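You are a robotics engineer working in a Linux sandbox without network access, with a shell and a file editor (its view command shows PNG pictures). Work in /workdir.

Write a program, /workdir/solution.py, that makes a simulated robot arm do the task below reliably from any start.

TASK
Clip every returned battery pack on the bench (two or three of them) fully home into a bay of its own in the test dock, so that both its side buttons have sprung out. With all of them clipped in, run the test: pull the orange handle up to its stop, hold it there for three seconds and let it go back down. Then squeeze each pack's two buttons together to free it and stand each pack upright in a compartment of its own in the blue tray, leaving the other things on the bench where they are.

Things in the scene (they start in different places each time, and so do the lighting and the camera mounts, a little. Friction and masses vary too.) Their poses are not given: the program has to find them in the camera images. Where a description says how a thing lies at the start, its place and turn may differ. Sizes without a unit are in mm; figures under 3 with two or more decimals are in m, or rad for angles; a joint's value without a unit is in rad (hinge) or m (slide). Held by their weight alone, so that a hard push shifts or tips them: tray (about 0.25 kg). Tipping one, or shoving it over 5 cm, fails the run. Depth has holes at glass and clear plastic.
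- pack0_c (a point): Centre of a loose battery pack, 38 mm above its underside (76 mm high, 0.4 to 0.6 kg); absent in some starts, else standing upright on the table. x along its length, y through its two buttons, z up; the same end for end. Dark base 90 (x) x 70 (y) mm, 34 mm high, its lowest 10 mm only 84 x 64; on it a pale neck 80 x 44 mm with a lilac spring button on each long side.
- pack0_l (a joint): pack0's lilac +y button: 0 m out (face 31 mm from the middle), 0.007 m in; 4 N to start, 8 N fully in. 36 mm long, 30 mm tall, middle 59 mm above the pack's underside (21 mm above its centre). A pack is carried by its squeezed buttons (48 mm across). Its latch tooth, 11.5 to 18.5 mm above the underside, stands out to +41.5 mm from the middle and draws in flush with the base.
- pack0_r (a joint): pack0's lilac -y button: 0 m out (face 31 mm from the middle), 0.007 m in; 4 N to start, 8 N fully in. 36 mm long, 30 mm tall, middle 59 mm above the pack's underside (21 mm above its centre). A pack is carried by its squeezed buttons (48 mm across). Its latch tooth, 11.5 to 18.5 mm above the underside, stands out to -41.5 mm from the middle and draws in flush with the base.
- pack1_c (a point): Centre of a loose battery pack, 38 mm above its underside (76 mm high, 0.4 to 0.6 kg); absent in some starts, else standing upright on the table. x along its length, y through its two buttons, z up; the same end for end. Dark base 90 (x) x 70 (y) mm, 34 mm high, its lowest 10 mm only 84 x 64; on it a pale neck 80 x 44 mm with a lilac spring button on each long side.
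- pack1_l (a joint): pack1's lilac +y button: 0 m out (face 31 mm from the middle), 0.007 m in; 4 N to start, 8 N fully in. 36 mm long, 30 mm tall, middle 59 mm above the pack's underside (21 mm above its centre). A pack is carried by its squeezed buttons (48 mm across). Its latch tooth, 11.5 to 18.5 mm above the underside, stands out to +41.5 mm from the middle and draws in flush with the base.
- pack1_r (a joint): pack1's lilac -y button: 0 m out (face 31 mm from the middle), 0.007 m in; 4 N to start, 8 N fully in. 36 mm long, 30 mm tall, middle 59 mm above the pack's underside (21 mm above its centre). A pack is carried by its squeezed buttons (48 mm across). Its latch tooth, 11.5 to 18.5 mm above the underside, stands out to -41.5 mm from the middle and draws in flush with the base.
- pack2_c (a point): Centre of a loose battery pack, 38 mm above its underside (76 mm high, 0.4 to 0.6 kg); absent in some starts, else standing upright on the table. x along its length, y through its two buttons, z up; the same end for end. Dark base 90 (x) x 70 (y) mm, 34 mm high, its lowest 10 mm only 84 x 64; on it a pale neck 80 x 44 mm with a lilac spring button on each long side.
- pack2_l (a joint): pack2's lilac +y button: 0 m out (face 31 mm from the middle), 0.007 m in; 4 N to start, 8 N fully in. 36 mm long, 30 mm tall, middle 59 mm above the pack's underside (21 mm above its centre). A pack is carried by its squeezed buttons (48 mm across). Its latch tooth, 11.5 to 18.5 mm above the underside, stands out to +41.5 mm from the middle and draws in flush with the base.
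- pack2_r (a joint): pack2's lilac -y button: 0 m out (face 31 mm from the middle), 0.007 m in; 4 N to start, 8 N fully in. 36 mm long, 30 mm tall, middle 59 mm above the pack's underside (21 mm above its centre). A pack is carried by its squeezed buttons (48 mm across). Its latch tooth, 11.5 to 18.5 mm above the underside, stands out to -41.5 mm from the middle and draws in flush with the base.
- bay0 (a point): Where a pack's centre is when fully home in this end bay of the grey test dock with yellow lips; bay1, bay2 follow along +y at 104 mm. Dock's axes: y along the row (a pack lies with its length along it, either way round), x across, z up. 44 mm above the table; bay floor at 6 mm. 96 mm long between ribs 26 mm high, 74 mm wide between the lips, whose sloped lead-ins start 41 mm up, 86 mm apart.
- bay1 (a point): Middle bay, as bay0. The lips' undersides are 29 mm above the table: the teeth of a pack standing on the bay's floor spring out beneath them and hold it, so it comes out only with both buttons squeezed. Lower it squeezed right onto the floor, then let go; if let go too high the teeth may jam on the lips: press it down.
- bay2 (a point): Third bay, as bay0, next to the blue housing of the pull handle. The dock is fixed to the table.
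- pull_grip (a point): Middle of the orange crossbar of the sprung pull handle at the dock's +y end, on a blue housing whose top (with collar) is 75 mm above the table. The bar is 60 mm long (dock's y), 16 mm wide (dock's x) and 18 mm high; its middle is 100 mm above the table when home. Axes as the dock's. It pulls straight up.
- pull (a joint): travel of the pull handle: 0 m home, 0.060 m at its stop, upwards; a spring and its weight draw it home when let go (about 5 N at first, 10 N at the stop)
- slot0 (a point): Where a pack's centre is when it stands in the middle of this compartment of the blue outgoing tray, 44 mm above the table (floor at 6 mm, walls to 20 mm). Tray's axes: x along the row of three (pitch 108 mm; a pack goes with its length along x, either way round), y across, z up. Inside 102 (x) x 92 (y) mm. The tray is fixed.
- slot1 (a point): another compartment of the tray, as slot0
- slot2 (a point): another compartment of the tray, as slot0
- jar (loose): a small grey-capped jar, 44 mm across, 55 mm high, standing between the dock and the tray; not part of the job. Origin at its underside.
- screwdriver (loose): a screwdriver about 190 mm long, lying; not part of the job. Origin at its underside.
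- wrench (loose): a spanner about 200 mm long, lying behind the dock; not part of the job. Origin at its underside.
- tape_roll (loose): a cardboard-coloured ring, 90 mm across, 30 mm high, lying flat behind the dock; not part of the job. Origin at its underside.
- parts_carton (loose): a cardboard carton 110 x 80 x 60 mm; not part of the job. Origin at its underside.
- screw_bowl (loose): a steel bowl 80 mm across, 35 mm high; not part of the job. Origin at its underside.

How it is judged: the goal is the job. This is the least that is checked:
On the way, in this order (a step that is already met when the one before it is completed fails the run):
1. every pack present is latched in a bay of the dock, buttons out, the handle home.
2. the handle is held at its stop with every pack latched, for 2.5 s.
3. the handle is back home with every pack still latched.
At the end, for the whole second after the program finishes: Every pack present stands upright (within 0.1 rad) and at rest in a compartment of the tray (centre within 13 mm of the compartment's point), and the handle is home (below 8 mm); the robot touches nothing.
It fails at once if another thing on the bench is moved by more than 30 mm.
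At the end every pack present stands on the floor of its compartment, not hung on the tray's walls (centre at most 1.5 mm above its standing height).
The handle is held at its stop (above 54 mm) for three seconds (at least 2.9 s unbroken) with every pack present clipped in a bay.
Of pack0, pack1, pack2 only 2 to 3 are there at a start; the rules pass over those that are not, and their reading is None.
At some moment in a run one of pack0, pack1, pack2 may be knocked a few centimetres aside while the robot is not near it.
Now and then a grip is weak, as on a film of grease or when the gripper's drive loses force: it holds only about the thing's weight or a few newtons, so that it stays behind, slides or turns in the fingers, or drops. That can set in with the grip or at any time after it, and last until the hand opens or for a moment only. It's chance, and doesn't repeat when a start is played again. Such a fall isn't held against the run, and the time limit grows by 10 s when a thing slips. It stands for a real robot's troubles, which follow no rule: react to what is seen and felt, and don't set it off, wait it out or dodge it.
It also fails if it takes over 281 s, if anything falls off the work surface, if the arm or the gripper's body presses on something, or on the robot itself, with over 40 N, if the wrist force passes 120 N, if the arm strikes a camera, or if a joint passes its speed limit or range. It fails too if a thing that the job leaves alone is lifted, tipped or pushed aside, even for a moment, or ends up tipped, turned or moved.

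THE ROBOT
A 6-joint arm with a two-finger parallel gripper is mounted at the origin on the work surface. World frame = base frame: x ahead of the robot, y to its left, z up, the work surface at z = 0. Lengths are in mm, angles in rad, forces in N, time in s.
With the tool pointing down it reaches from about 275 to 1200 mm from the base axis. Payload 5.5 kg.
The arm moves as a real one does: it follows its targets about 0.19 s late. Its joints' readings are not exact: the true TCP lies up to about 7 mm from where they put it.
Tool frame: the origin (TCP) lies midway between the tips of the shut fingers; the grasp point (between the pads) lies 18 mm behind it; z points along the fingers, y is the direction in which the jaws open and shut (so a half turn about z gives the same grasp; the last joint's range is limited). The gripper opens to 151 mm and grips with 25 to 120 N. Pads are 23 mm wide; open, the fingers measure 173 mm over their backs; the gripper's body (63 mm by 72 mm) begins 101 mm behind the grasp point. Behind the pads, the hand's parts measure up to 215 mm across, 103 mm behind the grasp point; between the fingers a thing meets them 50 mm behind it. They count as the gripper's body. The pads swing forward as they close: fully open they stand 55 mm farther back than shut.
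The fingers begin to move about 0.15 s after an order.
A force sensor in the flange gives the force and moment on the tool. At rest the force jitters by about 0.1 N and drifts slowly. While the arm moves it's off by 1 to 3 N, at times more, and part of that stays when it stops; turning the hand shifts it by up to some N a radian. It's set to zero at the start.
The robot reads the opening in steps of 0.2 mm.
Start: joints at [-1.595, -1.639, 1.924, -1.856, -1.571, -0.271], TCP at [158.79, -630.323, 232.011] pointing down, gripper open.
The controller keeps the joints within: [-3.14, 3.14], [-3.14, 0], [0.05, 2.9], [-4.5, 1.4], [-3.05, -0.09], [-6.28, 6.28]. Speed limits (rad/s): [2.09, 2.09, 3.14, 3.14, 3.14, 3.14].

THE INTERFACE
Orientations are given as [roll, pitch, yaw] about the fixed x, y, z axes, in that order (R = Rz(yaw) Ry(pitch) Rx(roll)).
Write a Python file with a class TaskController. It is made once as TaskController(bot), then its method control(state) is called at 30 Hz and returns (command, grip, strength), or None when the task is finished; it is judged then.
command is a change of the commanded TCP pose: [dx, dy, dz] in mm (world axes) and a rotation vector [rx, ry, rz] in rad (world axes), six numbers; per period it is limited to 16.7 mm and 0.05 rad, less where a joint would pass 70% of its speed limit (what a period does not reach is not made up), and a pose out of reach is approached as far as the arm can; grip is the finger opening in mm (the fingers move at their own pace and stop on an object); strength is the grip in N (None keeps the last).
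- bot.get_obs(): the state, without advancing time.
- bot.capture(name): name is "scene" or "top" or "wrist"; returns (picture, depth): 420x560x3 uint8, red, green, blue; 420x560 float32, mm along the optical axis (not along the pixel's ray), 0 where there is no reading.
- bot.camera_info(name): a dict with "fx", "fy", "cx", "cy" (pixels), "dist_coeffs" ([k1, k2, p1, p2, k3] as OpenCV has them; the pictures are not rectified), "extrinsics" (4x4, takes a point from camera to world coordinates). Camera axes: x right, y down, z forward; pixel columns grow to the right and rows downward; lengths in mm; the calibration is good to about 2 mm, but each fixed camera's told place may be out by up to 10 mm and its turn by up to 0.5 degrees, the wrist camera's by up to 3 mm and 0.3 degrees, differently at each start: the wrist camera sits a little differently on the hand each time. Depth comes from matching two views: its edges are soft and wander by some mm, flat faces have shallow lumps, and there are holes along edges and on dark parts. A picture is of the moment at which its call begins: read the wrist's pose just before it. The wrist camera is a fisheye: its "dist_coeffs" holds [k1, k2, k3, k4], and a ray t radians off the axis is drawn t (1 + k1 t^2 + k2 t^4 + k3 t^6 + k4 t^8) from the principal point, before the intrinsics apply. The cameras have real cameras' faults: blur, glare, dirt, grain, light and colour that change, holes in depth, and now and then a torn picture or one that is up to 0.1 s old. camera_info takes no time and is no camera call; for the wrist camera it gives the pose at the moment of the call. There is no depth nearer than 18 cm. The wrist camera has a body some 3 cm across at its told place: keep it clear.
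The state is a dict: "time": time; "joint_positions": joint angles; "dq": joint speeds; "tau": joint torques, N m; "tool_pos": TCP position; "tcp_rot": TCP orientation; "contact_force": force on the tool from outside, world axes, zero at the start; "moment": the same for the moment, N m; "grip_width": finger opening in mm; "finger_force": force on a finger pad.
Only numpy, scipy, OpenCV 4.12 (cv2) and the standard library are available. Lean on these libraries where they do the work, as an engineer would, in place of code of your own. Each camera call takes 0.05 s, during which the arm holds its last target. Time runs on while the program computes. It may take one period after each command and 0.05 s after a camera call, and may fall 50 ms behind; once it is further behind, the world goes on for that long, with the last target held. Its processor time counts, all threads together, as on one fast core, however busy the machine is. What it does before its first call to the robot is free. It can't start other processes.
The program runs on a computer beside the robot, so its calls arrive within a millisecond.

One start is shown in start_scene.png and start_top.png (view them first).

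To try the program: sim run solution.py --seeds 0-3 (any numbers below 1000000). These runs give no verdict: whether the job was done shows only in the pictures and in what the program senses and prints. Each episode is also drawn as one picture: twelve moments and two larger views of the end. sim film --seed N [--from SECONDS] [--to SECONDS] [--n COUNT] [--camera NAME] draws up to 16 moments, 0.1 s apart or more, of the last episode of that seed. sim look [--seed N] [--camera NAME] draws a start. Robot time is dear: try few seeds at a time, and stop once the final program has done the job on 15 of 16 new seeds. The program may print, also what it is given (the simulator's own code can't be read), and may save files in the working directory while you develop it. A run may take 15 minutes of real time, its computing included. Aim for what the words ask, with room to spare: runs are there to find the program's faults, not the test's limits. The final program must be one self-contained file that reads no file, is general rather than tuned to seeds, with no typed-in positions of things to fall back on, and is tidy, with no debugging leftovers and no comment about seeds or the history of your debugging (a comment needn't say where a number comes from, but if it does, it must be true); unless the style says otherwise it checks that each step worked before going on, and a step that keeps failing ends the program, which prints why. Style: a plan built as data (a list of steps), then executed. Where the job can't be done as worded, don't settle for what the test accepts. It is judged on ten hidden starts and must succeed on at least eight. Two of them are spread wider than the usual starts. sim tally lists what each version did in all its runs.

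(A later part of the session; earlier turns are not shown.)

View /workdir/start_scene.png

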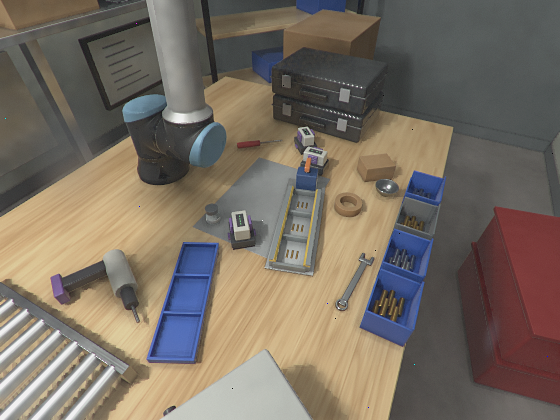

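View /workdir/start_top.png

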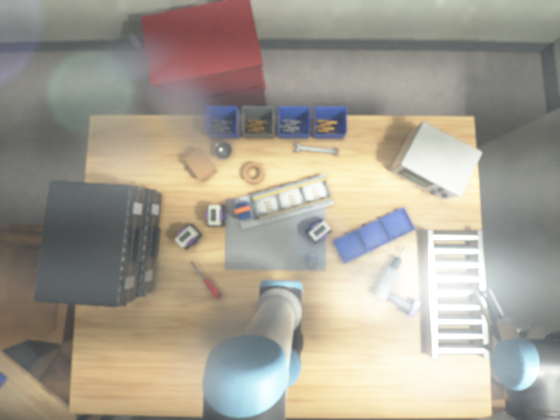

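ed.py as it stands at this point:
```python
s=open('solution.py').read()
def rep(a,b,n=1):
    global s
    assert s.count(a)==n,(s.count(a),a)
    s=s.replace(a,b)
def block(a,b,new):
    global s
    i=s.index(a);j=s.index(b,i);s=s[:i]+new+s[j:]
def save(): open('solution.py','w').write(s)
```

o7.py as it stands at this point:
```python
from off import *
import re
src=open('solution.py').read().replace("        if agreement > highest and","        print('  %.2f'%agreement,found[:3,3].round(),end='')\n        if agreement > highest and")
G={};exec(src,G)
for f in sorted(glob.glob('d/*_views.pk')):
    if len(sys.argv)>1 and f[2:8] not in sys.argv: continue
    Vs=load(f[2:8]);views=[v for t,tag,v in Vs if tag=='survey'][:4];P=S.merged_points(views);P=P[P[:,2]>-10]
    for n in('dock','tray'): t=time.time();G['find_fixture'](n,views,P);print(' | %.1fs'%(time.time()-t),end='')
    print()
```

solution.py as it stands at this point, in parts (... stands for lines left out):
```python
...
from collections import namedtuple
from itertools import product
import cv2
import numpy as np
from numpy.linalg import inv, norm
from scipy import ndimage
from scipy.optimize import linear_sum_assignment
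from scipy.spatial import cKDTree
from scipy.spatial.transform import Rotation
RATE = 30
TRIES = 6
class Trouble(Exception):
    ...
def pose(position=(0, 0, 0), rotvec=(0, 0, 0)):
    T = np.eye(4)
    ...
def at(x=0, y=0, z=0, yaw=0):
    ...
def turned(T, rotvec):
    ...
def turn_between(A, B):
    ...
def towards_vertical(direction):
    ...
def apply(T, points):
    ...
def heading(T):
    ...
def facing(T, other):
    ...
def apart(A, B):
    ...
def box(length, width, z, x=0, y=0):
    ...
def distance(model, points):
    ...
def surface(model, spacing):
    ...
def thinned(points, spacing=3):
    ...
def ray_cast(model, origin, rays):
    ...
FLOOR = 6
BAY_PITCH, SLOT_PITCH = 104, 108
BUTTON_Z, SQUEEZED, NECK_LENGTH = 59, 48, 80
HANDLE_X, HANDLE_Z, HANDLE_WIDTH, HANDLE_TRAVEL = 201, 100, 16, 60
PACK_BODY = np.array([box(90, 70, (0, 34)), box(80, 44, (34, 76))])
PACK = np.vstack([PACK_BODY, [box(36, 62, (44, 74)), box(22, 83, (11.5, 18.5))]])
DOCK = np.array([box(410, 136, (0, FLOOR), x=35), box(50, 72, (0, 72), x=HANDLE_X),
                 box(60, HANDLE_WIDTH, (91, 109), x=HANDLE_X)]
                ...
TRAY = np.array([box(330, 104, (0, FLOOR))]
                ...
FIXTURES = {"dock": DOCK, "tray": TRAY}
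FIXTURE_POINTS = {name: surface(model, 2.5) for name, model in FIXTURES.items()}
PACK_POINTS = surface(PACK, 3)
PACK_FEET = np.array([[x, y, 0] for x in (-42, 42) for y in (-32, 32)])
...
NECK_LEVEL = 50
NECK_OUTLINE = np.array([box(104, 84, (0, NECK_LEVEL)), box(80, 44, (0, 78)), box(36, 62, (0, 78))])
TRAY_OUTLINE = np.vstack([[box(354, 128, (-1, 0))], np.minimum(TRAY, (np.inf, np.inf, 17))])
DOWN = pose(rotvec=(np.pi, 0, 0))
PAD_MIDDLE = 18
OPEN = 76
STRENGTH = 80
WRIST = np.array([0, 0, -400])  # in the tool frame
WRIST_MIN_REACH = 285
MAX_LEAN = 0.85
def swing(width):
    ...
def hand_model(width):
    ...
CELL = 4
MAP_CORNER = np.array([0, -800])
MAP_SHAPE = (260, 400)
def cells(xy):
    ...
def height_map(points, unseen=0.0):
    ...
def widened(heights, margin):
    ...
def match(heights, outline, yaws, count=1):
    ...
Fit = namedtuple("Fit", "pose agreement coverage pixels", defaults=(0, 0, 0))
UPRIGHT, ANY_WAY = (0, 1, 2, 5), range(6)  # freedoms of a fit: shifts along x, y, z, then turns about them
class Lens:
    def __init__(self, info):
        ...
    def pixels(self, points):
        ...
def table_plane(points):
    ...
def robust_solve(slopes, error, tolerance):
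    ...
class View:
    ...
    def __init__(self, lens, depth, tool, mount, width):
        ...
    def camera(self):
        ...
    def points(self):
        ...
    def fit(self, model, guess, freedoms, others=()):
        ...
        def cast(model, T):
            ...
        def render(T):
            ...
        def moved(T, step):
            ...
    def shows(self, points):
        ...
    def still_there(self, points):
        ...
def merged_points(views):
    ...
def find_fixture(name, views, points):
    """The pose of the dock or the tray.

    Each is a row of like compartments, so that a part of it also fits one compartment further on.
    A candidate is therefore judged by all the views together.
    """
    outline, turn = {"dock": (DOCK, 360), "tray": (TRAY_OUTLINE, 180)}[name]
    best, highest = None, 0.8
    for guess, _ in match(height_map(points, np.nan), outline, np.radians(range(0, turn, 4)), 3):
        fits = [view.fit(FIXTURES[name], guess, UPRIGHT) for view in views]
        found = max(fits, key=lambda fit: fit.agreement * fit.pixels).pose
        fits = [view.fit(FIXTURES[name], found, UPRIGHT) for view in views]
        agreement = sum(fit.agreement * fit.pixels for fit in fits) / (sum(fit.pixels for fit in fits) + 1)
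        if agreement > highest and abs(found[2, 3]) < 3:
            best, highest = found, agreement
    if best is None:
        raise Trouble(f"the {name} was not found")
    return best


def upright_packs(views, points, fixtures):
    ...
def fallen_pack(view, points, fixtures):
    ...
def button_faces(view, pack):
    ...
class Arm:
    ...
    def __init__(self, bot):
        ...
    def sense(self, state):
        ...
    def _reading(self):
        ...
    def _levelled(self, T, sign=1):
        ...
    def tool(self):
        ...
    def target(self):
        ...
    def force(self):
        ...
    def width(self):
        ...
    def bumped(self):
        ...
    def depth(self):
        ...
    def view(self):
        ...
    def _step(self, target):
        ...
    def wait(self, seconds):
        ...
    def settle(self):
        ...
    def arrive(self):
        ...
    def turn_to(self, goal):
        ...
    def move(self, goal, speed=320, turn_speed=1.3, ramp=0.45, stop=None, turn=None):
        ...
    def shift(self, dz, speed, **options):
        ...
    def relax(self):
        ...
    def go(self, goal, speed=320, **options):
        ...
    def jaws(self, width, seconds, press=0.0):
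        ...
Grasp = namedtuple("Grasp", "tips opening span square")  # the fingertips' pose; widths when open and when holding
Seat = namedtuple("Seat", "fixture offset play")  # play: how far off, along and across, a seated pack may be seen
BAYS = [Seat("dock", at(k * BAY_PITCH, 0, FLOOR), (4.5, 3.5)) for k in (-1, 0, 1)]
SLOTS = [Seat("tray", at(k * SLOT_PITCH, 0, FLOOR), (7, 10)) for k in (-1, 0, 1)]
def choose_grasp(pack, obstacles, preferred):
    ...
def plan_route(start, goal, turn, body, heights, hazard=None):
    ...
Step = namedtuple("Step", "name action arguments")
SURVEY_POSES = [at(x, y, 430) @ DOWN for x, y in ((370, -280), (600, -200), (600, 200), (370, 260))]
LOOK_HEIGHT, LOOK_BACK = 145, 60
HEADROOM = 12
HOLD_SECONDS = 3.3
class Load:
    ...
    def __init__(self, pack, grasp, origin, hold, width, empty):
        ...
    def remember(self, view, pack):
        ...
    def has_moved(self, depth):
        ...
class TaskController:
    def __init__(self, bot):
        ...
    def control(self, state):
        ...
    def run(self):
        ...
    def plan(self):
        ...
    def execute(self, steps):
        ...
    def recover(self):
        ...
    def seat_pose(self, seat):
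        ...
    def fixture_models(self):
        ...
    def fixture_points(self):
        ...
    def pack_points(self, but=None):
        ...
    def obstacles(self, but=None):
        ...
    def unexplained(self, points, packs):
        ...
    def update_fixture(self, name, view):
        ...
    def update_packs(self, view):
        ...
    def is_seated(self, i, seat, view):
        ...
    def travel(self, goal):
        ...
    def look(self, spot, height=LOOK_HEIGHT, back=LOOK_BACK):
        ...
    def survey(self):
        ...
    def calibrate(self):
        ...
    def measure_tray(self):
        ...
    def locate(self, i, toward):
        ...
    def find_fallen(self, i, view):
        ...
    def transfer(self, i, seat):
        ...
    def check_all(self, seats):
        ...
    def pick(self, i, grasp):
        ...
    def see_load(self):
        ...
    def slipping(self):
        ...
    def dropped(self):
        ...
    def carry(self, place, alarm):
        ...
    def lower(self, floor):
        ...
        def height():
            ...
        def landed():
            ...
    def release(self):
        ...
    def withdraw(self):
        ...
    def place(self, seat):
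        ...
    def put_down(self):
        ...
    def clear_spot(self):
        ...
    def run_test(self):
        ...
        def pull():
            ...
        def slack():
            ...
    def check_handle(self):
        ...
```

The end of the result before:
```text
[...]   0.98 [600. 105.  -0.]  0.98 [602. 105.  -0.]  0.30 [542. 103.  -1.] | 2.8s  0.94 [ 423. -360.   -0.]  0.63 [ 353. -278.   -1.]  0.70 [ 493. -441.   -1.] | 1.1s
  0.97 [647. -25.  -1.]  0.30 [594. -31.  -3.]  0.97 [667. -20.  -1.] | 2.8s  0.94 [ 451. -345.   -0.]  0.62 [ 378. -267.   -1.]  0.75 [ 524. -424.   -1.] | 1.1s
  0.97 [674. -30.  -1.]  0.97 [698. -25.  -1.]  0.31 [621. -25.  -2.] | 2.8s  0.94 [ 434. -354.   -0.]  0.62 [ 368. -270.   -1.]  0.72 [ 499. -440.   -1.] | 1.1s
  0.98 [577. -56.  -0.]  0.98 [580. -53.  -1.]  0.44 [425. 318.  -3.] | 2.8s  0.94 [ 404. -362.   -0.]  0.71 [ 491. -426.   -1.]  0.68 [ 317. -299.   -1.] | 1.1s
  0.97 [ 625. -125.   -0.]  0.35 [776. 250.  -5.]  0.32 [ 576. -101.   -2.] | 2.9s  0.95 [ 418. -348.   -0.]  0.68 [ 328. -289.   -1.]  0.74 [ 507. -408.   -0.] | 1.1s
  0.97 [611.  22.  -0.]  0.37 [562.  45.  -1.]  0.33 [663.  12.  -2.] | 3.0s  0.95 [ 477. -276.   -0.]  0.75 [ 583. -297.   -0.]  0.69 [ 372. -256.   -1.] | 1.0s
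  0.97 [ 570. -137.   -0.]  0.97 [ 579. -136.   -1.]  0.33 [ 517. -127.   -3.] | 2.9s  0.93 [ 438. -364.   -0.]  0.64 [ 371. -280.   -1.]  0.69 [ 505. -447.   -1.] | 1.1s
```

```bash
cd /workdir; python3 - <<'E'
from ed import *
block("        fits = [view.fit(FIXTURES[name], guess, UPRIGHT) for view in views]","        agreement = sum",'''        found = guess
        for _ in range(3):
            fits = [view.fit(FIXTURES[name], found, UPRIGHT) for view in views]
            before, found = found, max(fits, key=lambda fit: fit.agreement * fit.pixels).pose
            if apart(before, found) < 5:
                break
''')
rep("best, highest = None, 0.8","best, highest = None, 0.84")
save()
E
python3 o7.py | cut -c1-170; sim run solution.py --seeds 200-207
```

```text
  0.96 [612.  87.  -1.]  0.30 [560.  86.  -1.]  0.97 [612.  87.  -1.] | 2.8s  0.95 [ 486. -373.   -0.]  0.69 [ 425. -285.   -1.]  0.95 [ 486. -373.   -0.] | 1.2s
  0.98 [600. 105.  -0.]  0.98 [600. 105.  -0.]  0.29 [542. 103.  -1.] | 2.6s  0.94 [ 423. -360.   -0.]  0.65 [ 353. -278.   -1.]  0.70 [ 493. -441.   -1.] | 0.9s
  0.98 [653. -70.  -0.]  0.98 [653. -70.  -0.]  0.32 [623. -63.  -1.] | 3.1s  0.94 [ 475. -308.   -0.]  0.68 [ 372. -279.   -1.]  0.73 [ 579. -338.   -0.] | 0.9s
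  0.97 [635. -39.  -1.]  0.31 [587. -23.  -1.]  0.35 [681. 362.  -1.] | 2.9s  0.93 [ 485. -303.   -0.]  0.70 [ 393. -248.   -1.]  0.79 [ 577. -359.   -0.] | 1.1s
  0.96 [612.  87.  -1.]  0.30 [560.  86.  -1.]  0.97 [612.  87.  -1.] | 2.6s  0.95 [ 486. -373.   -0.]  0.69 [ 425. -285.   -1.]  0.95 [ 486. -373.   -0.] | 1.2s
  0.97 [649. -22.  -0.]  0.64 [603.  71.  -0.]  0.34 [600. -36.  -1.] | 2.5s  0.96 [ 453. -311.   -0.]  0.75 [ 510. -403.   -1.]  0.66 [ 397. -220.   -1.] | 0.9s
  0.97 [649. -22.  -0.]  0.64 [603.  71.  -0.]  0.34 [600. -36.  -1.] | 2.5s  0.96 [ 453. -311.   -0.]  0.75 [ 510. -403.   -1.]  0.66 [ 397. -220.   -1.] | 0.9s
  0.97 [ 670. -116.   -0.]  0.97 [ 670. -116.   -0.]  0.14 [693. 287. -41.] | 2.8s  0.94 [ 515. -327.   -1.]  0.69 [ 430. -262.   -1.]  0.80 [ 602. -392.   -0.] | 0.9s
  0.98 [645.  67.  -0.]  0.31 [614.  69.  -1.]  0.98 [645.  67.  -0.] | 3.0s  0.95 [ 497. -276.   -0.]  0.71 [ 399. -232.   -1.]  0.76 [ 595. -320.   -1.] | 1.0s
  0.97 [636.  22.  -1.]  0.97 [636.  22.  -1.]  0.31 [608.  22.  -1.] | 3.0s  0.94 [ 478. -387.   -0.]  0.72 [ 419. -297.   -1.]  0.84 [ 478. -387.   -0.] | 1.2s
  0.98 [544. -72.  -0.]  0.35 [504. -56.  -2.]  0.98 [544. -73.  -0.] | 2.9s  0.95 [ 409. -339.   -0.]  0.64 [ 333. -263.   -0.]  0.71 [ 483. -416.   -1.] | 0.9s
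  0.97 [665. -61.  -1.]  0.29 [610. -58.  -2.]  0.97 [665. -61.  -1.] | 2.7s  0.95 [ 510. -336.   -0.]  0.70 [ 446. -250.   -1.]  0.87 [ 510. -336.   -0.] | 1.3s
  0.98 [600. 105.  -0.]  0.98 [600. 105.  -0.]  0.29 [542. 103.  -1.] | 2.8s  0.94 [ 423. -360.   -0.]  0.65 [ 353. -278.   -1.]  0.70 [ 493. -441.   -1.] | 0.9s
  0.97 [647. -25.  -1.]  0.31 [594. -31.  -3.]  0.97 [647. -28.  -1.] | 2.5s  0.93 [ 451. -345.   -0.]  0.62 [ 377. -267.   -1.]  0.74 [ 524. -424.   -1.] | 0.9s
  0.97 [674. -30.  -1.]  0.97 [674. -30.  -1.]  0.31 [619. -23.  -4.] | 3.1s  0.94 [ 434. -354.   -0.]  0.63 [ 368. -270.   -1.]  0.72 [ 499. -440.   -1.] | 1.0s
  0.98 [577. -56.  -0.]  0.98 [577. -56.  -0.]  0.44 [429. 320.  -2.] | 3.1s  0.94 [ 404. -362.   -0.]  0.72 [ 491. -426.   -1.]  0.68 [ 317. -299.   -1.] | 1.0s
  0.97 [ 625. -125.   -0.]  0.35 [774. 251.  -5.]  0.36 [ 574. -100.   -2.] | 3.1s  0.95 [ 418. -348.   -0.]  0.70 [ 328. -289.   -1.]  0.73 [ 507. -408.   -0.] | 0.9s
  0.97 [611.  22.  -0.]  0.32 [562.  45.  -1.]  0.97 [611.  22.  -0.] | 2.9s  0.95 [ 477. -276.   -0.]  0.75 [ 583. -297.   -0.]  0.70 [ 372. -256.   -1.] | 0.9s
  0.97 [ 570. -137.   -0.]  0.97 [ 570. -137.   -0.]  0.34 [ 517. -127.   -3.] | 2.7s  0.93 [ 438. -364.   -0.]  0.64 [ 371. -280.   -1.]  0.69 [ 505. -447.   -1.] | 1.0s
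seed 200: ran (162.86 s, 12.78 s of it while the program computed)
  peaks (forces smoothed over 0.04 s; joint_speed as a share of its limit): {'wrist_N': 30.12, 'joint_speed': 0.44}
  printed:
    The job is done.
seed 201: ran (132.56 s, 11.71 s of it while the program computed)
  peaks (forces smoothed over 0.04 s; joint_speed as a share of its limit): {'wrist_N': 30.57, 'joint_speed': 0.45}
  printed:
    107.1 s, stand pack 1 in the tray: the pack slipped
    The job is done.
seed 202: ran (169.14 s, 13.79 s of it while the program computed)
  peaks (forces smoothed over 0.04 s; joint_speed as a share of its limit): {'wrist_N': 30.69, 'joint_speed': 0.45}
  printed:
    64.9 s, clip pack 2 into its bay: the pack slipped
    The job is done.
seed 203: ran (123.26 s, 10.51 s of it while the program computed)
  peaks (forces smoothed over 0.04 s; joint_speed as a share of its limit): {'wrist_N': 29.83, 'joint_speed': 0.52}
  printed:
    The job is done.
seed 204: ran (158.54 s, 12.04 s of it while the program computed)
  peaks (forces smoothed over 0.04 s; joint_speed as a share of its limit): {'wrist_N': 27.69, 'joint_speed': 0.52}
  printed:
    The job is done.
seed 205: ran (122.67 s, 9.66 s of it while the program computed)
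  peaks (forces smoothed over 0.04 s; joint_speed as a share of its limit): {'wrist_N': 30.55, 'joint_speed': 0.44}
  printed:
    The job is done.
seed 206: ran (122.59 s, 10.18 s of it while the program computed)
  peaks (forces smoothed over 0.04 s; joint_speed as a share of its limit): {'wrist_N': 29.26, 'joint_speed': 0.48}
  printed:
    The job is done.
seed 207: ran (159.1 s, 12.37 s of it while the program computed)
  peaks (forces smoothed over 0.04 s; joint_speed as a share of its limit): {'wrist_N': 28.75, 'joint_speed': 0.42}
  printed:
    The job is done.
seed 200 drawn, picture: /workdir/pics/film_47_200.png
seed 201 drawn, picture: /workdir/pics/film_47_201.png
seed 202 drawn, picture: /workdir/pics/film_47_202.png
seed 203 drawn, picture: /workdir/pics/film_47_203.png
seed 204 drawn, picture: /workdir/pics/film_47_204.png
seed 205 drawn, picture: /workdir/pics/film_47_205.png
seed 206 drawn, picture: /workdir/pics/film_47_206.png
seed 207 drawn, picture: /workdir/pics/film_47_207.png
8 run
```

```bash
cd /workdir; sim run solution.py --seeds 208-215; python3 - <<'E'
import cv2,glob,numpy as np
for n,r in(('a',range(200,208)),('b',range(208,216))):
    T=[]
    for s in r:
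        im=cv2.imread(glob.glob(f'pics/film_*_{s}.png')[0])
        t=np.hstack([cv2.resize(im[40:225,40:260],(357,300)),cv2.resize(im[490:675,940:1160],(357,300)),im[760:1060,720:1120]]);cv2.putText(t,str(s),(5,25),0,.9,(0,255,255),2);T.append(t)
    cv2.imwrite(n+'.png',np.vstack([np.hstack(T[k:k+2]) for k in range(0,8,2)]))
E
```

View /workdir/a.png

View /workdir/b.png

```text
seed 208: ran (174.98 s, 14.47 s of it while the program computed)
  peaks (forces smoothed over 0.04 s; joint_speed as a share of its limit): {'wrist_N': 29.92, 'joint_speed': 0.46}
  printed:
    29.7 s, clip pack 0 into its bay: the pack slipped
    The job is done.
seed 209: ran (164.65 s, 12.95 s of it while the program computed)
  peaks (forces smoothed over 0.04 s; joint_speed as a share of its limit): {'wrist_N': 36.11, 'joint_speed': 0.5}
  printed:
    42.4 s, clip pack 1 into its bay: the pack slipped
    The job is done.
seed 210: ran (159.12 s, 12.61 s of it while the program computed)
  peaks (forces smoothed over 0.04 s; joint_speed as a share of its limit): {'wrist_N': 28.33, 'joint_speed': 0.47}
  printed:
    The job is done.
seed 211: ran (176.53 s, 13.52 s of it while the program computed)
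  peaks (forces smoothed over 0.04 s; joint_speed as a share of its limit): {'wrist_N': 28.18, 'joint_speed': 0.57}
  printed:
    64.6 s, clip pack 2 into its bay: the pack slipped
    The job is done.
seed 212: ran (134.71 s, 11.71 s of it while the program computed)
  peaks (forces smoothed over 0.04 s; joint_speed as a share of its limit): {'wrist_N': 35.43, 'joint_speed': 0.49}
  printed:
    30.2 s, clip pack 0 into its bay: the pack slipped
    The job is done.
seed 213: ran (117.46 s, 9.38 s of it while the program computed)
  peaks (forces smoothed over 0.04 s; joint_speed as a share of its limit): {'wrist_N': 28.02, 'joint_speed': 0.48}
  printed:
    The job is done.
seed 214: ran (119.04 s, 10.07 s of it while the program computed)
  peaks (forces smoothed over 0.04 s; joint_speed as a share of its limit): {'wrist_N': 29.12, 'joint_speed': 0.42}
  printed:
    The job is done.
seed 215: ran (120.45 s, 10.17 s of it while the program computed)
  peaks (forces smoothed over 0.04 s; joint_speed as a share of its limit): {'wrist_N': 30.07, 'joint_speed': 0.42}
  printed:
    The job is done.
seed 208 drawn, picture: /workdir/pics/film_55_208.png
seed 209 drawn, picture: /workdir/pics/film_55_209.png
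seed 210 drawn, picture: /workdir/pics/film_55_210.png
seed 211 drawn, picture: /workdir/pics/film_55_211.png
seed 212 drawn, picture: /workdir/pics/film_55_212.png
seed 213 drawn, picture: /workdir/pics/film_55_213.png
seed 214 drawn, picture: /workdir/pics/film_55_214.png
seed 215 drawn, picture: /workdir/pics/film_55_215.png
8 run
```

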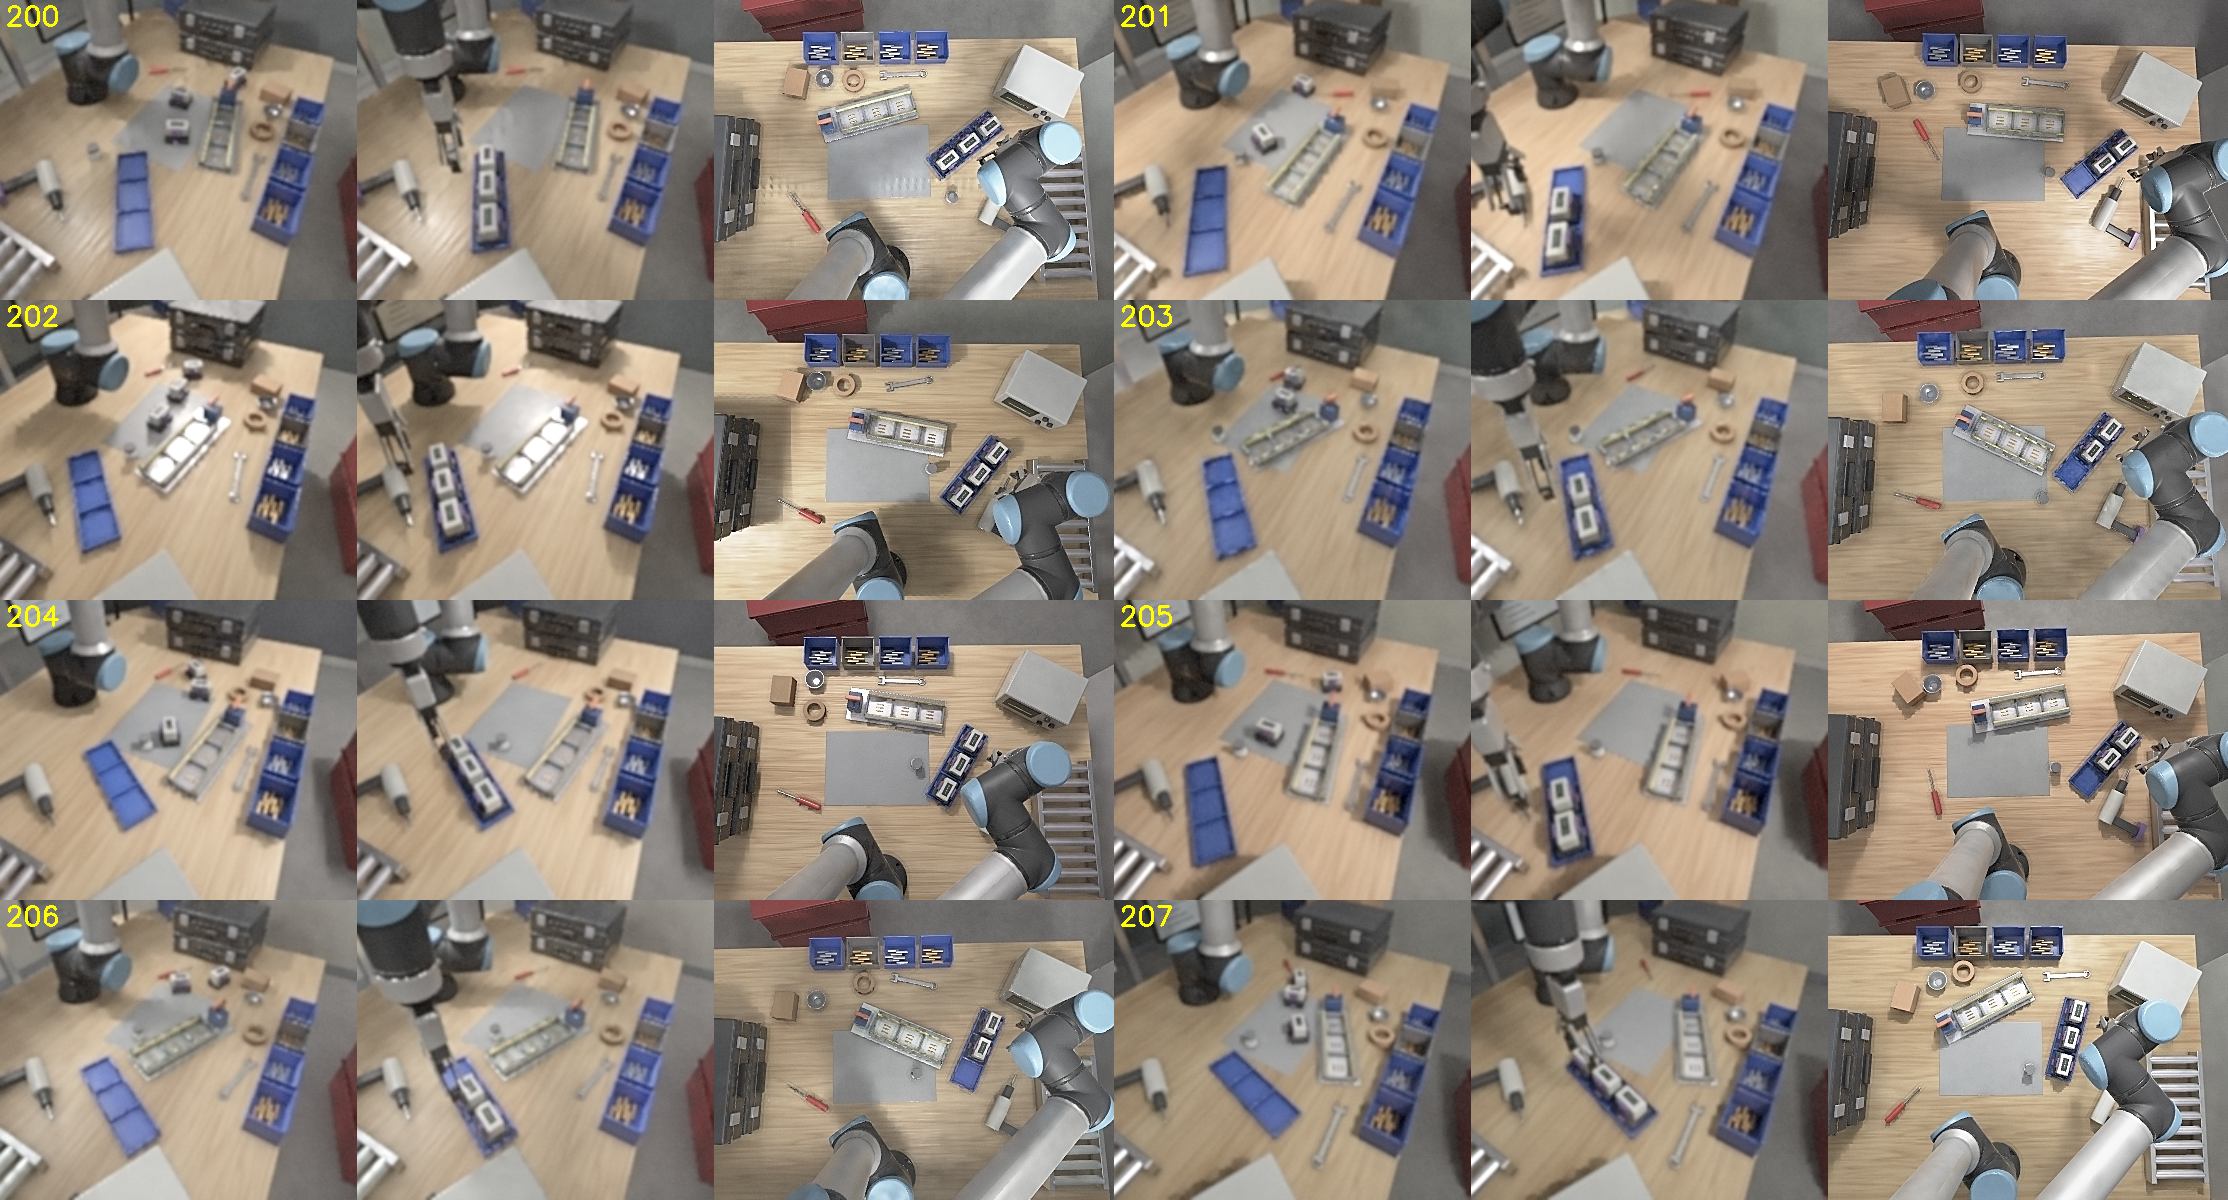

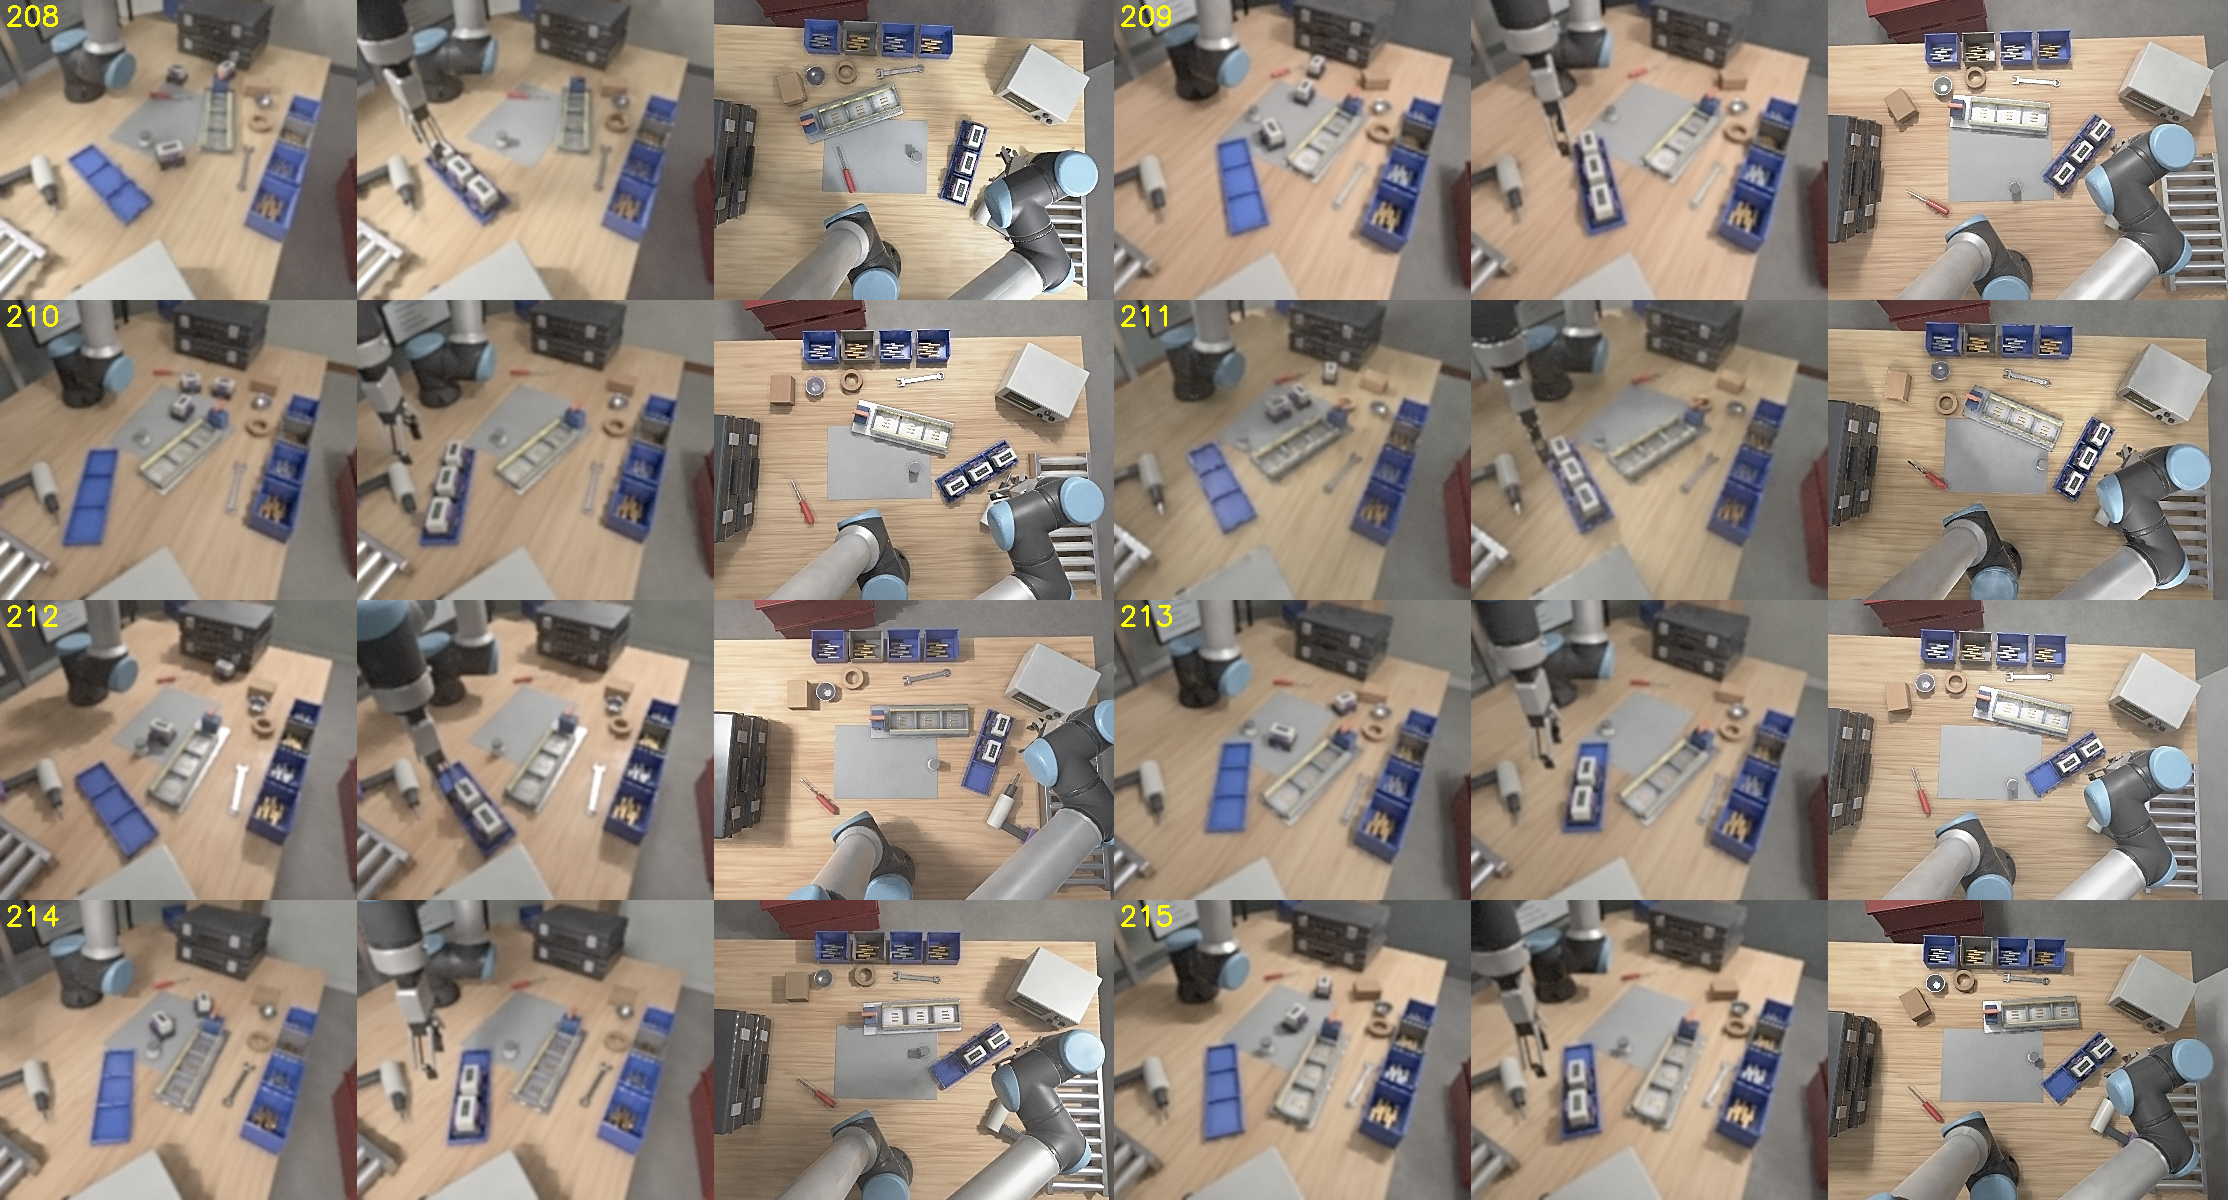

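```bash
cd /workdir; python3 - <<'E'
import ast,re
s=open('solution.py').read();t=ast.parse(s)
names={n.name for n in ast.walk(t) if isinstance(n,(ast.FunctionDef,ast.ClassDef))}|{n.id for n in ast.walk(t) if isinstance(n,ast.Name)}|{a.asname or a.name for n in ast.walk(t) if isinstance(n,(ast.Import,ast.ImportFrom)) for a in n.names}
print([n for n in names if len(re.findall(r'\b'+n+r'\b',s))<2], len(s.splitlines()), max(map(len,s.splitlines())))
E
grep -nE "seed|open\(|pickle|print\(|#" solution.py; sim tally solution.py; mkdir -p devfiles; mv d d1 d2 a.png b.png o3.txt mode verbose $(ls *.py | grep -v '^solution.py') devfiles/; rm -rf __pycache__; ls
```

```text
['tuple', 'TaskController', 'Exception', 'next', 'set', 'bool'] 1151 119
26:# ---------------------------------------------------------------- poses and box models
106:# Each model has its origin on its underside and x along its length (the dock's: towards the handle).
125:# Outlines for searching a height map. A pack is sought by what of it stands above NECK_LEVEL.
126:# The tray's thin walls look lower than they are in blurred depth.
135:WRIST = np.array([0, 0, -400])  # in the tool frame
154:# ---------------------------------------------------------------- height maps
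205:# ---------------------------------------------------------------- the wrist camera
208:UPRIGHT, ANY_WAY = (0, 1, 2, 5), range(6)  # freedoms of a fit: shifts along x, y, z, then turns about them
414:# ---------------------------------------------------------------- the arm
542:# ---------------------------------------------------------------- grasps and routes
544:Grasp = namedtuple("Grasp", "tips opening span square")  # the fingertips' pose; widths when open and when holding
545:Seat = namedtuple("Seat", "fixture offset play")  # play: how far off, along and across, a seated pack may be seen
643:# ---------------------------------------------------------------- the job
683:        self.inland = None  # for each cell of the map, how far it lies inside the surveyed area
692:    # ---- the plan and its execution
698:            print("The job is done.")
719:                    print(f"{self.arm.state['time']:.1f} s, {step.name}: {trouble}")
721:                print(f"Stopping: could not {step.name} in {TRIES} tries.")
734:    # ---- what is known of the bench
788:    # ---- looking
891:    # ---- moving packs
1034:        # The hand heads along the row, so that the camera has the seats still empty before it.
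1065:                print(f"While putting the pack down: {trouble}")
1098:    # ---- the test
versions 1-3: 10 runs
version 4, probe.py: 1 runs, on seeds 3; peak wrist force 46 N, highest fall 0 mm, largest shift of a thing to be left alone 0 mm
version 5, dev.py: 6 runs, on seeds 0-4; peak wrist force 46 N, highest fall 0 mm, largest shift of a thing to be left alone 0 mm
version 6, inj.py: 1 runs, on seeds 5; peak wrist force 11 N, highest fall 9 mm, largest shift of a thing to be left alone 0 mm
version 7, inj.py: 2 runs, on seeds 5-6; peak wrist force 21 N, highest fall 24 mm, largest shift of a thing to be left alone 0 mm
version 8, inj2.py: 1 runs, on seeds 7; peak wrist force 2 N, highest fall 0 mm, largest shift of a thing to be left alone 0 mm
version 9, inj3.py: 2 runs, on seeds 8-9; peak wrist force 41 N, highest fall 46 mm, largest shift of a thing to be left alone 0 mm
version 10, inj2.py: 1 runs, on seeds 7; peak wrist force 6 N, highest fall 4 mm, largest shift of a thing to be left alone 0 mm
version 11, inj2.py: 1 runs, on seeds 7; peak wrist force 24 N, highest fall 6 mm, largest shift of a thing to be left alone 0 mm
version 12, post.py: 4 runs, on seeds 10-13; peak wrist force 78 N, highest fall 0 mm, largest shift of a thing to be left alone 0 mm
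version 13, solution.py: 8 runs, on seeds 100-107; peak wrist force 32 N, highest fall 1 mm, largest shift of a thing to be left alone 0 mm
version 14, dev.py: 2 runs, on seeds 104,106; peak wrist force 29 N, highest fall 0 mm, largest shift of a thing to be left alone 0 mm
version 15, solution.py as it stands: 16 runs, on seeds 200-215; peak wrist force 36 N, highest fall 18 mm, largest shift of a thing to be left alone 11 mm
devfiles
pics
solution.py
start_scene.png
start_top.png
```

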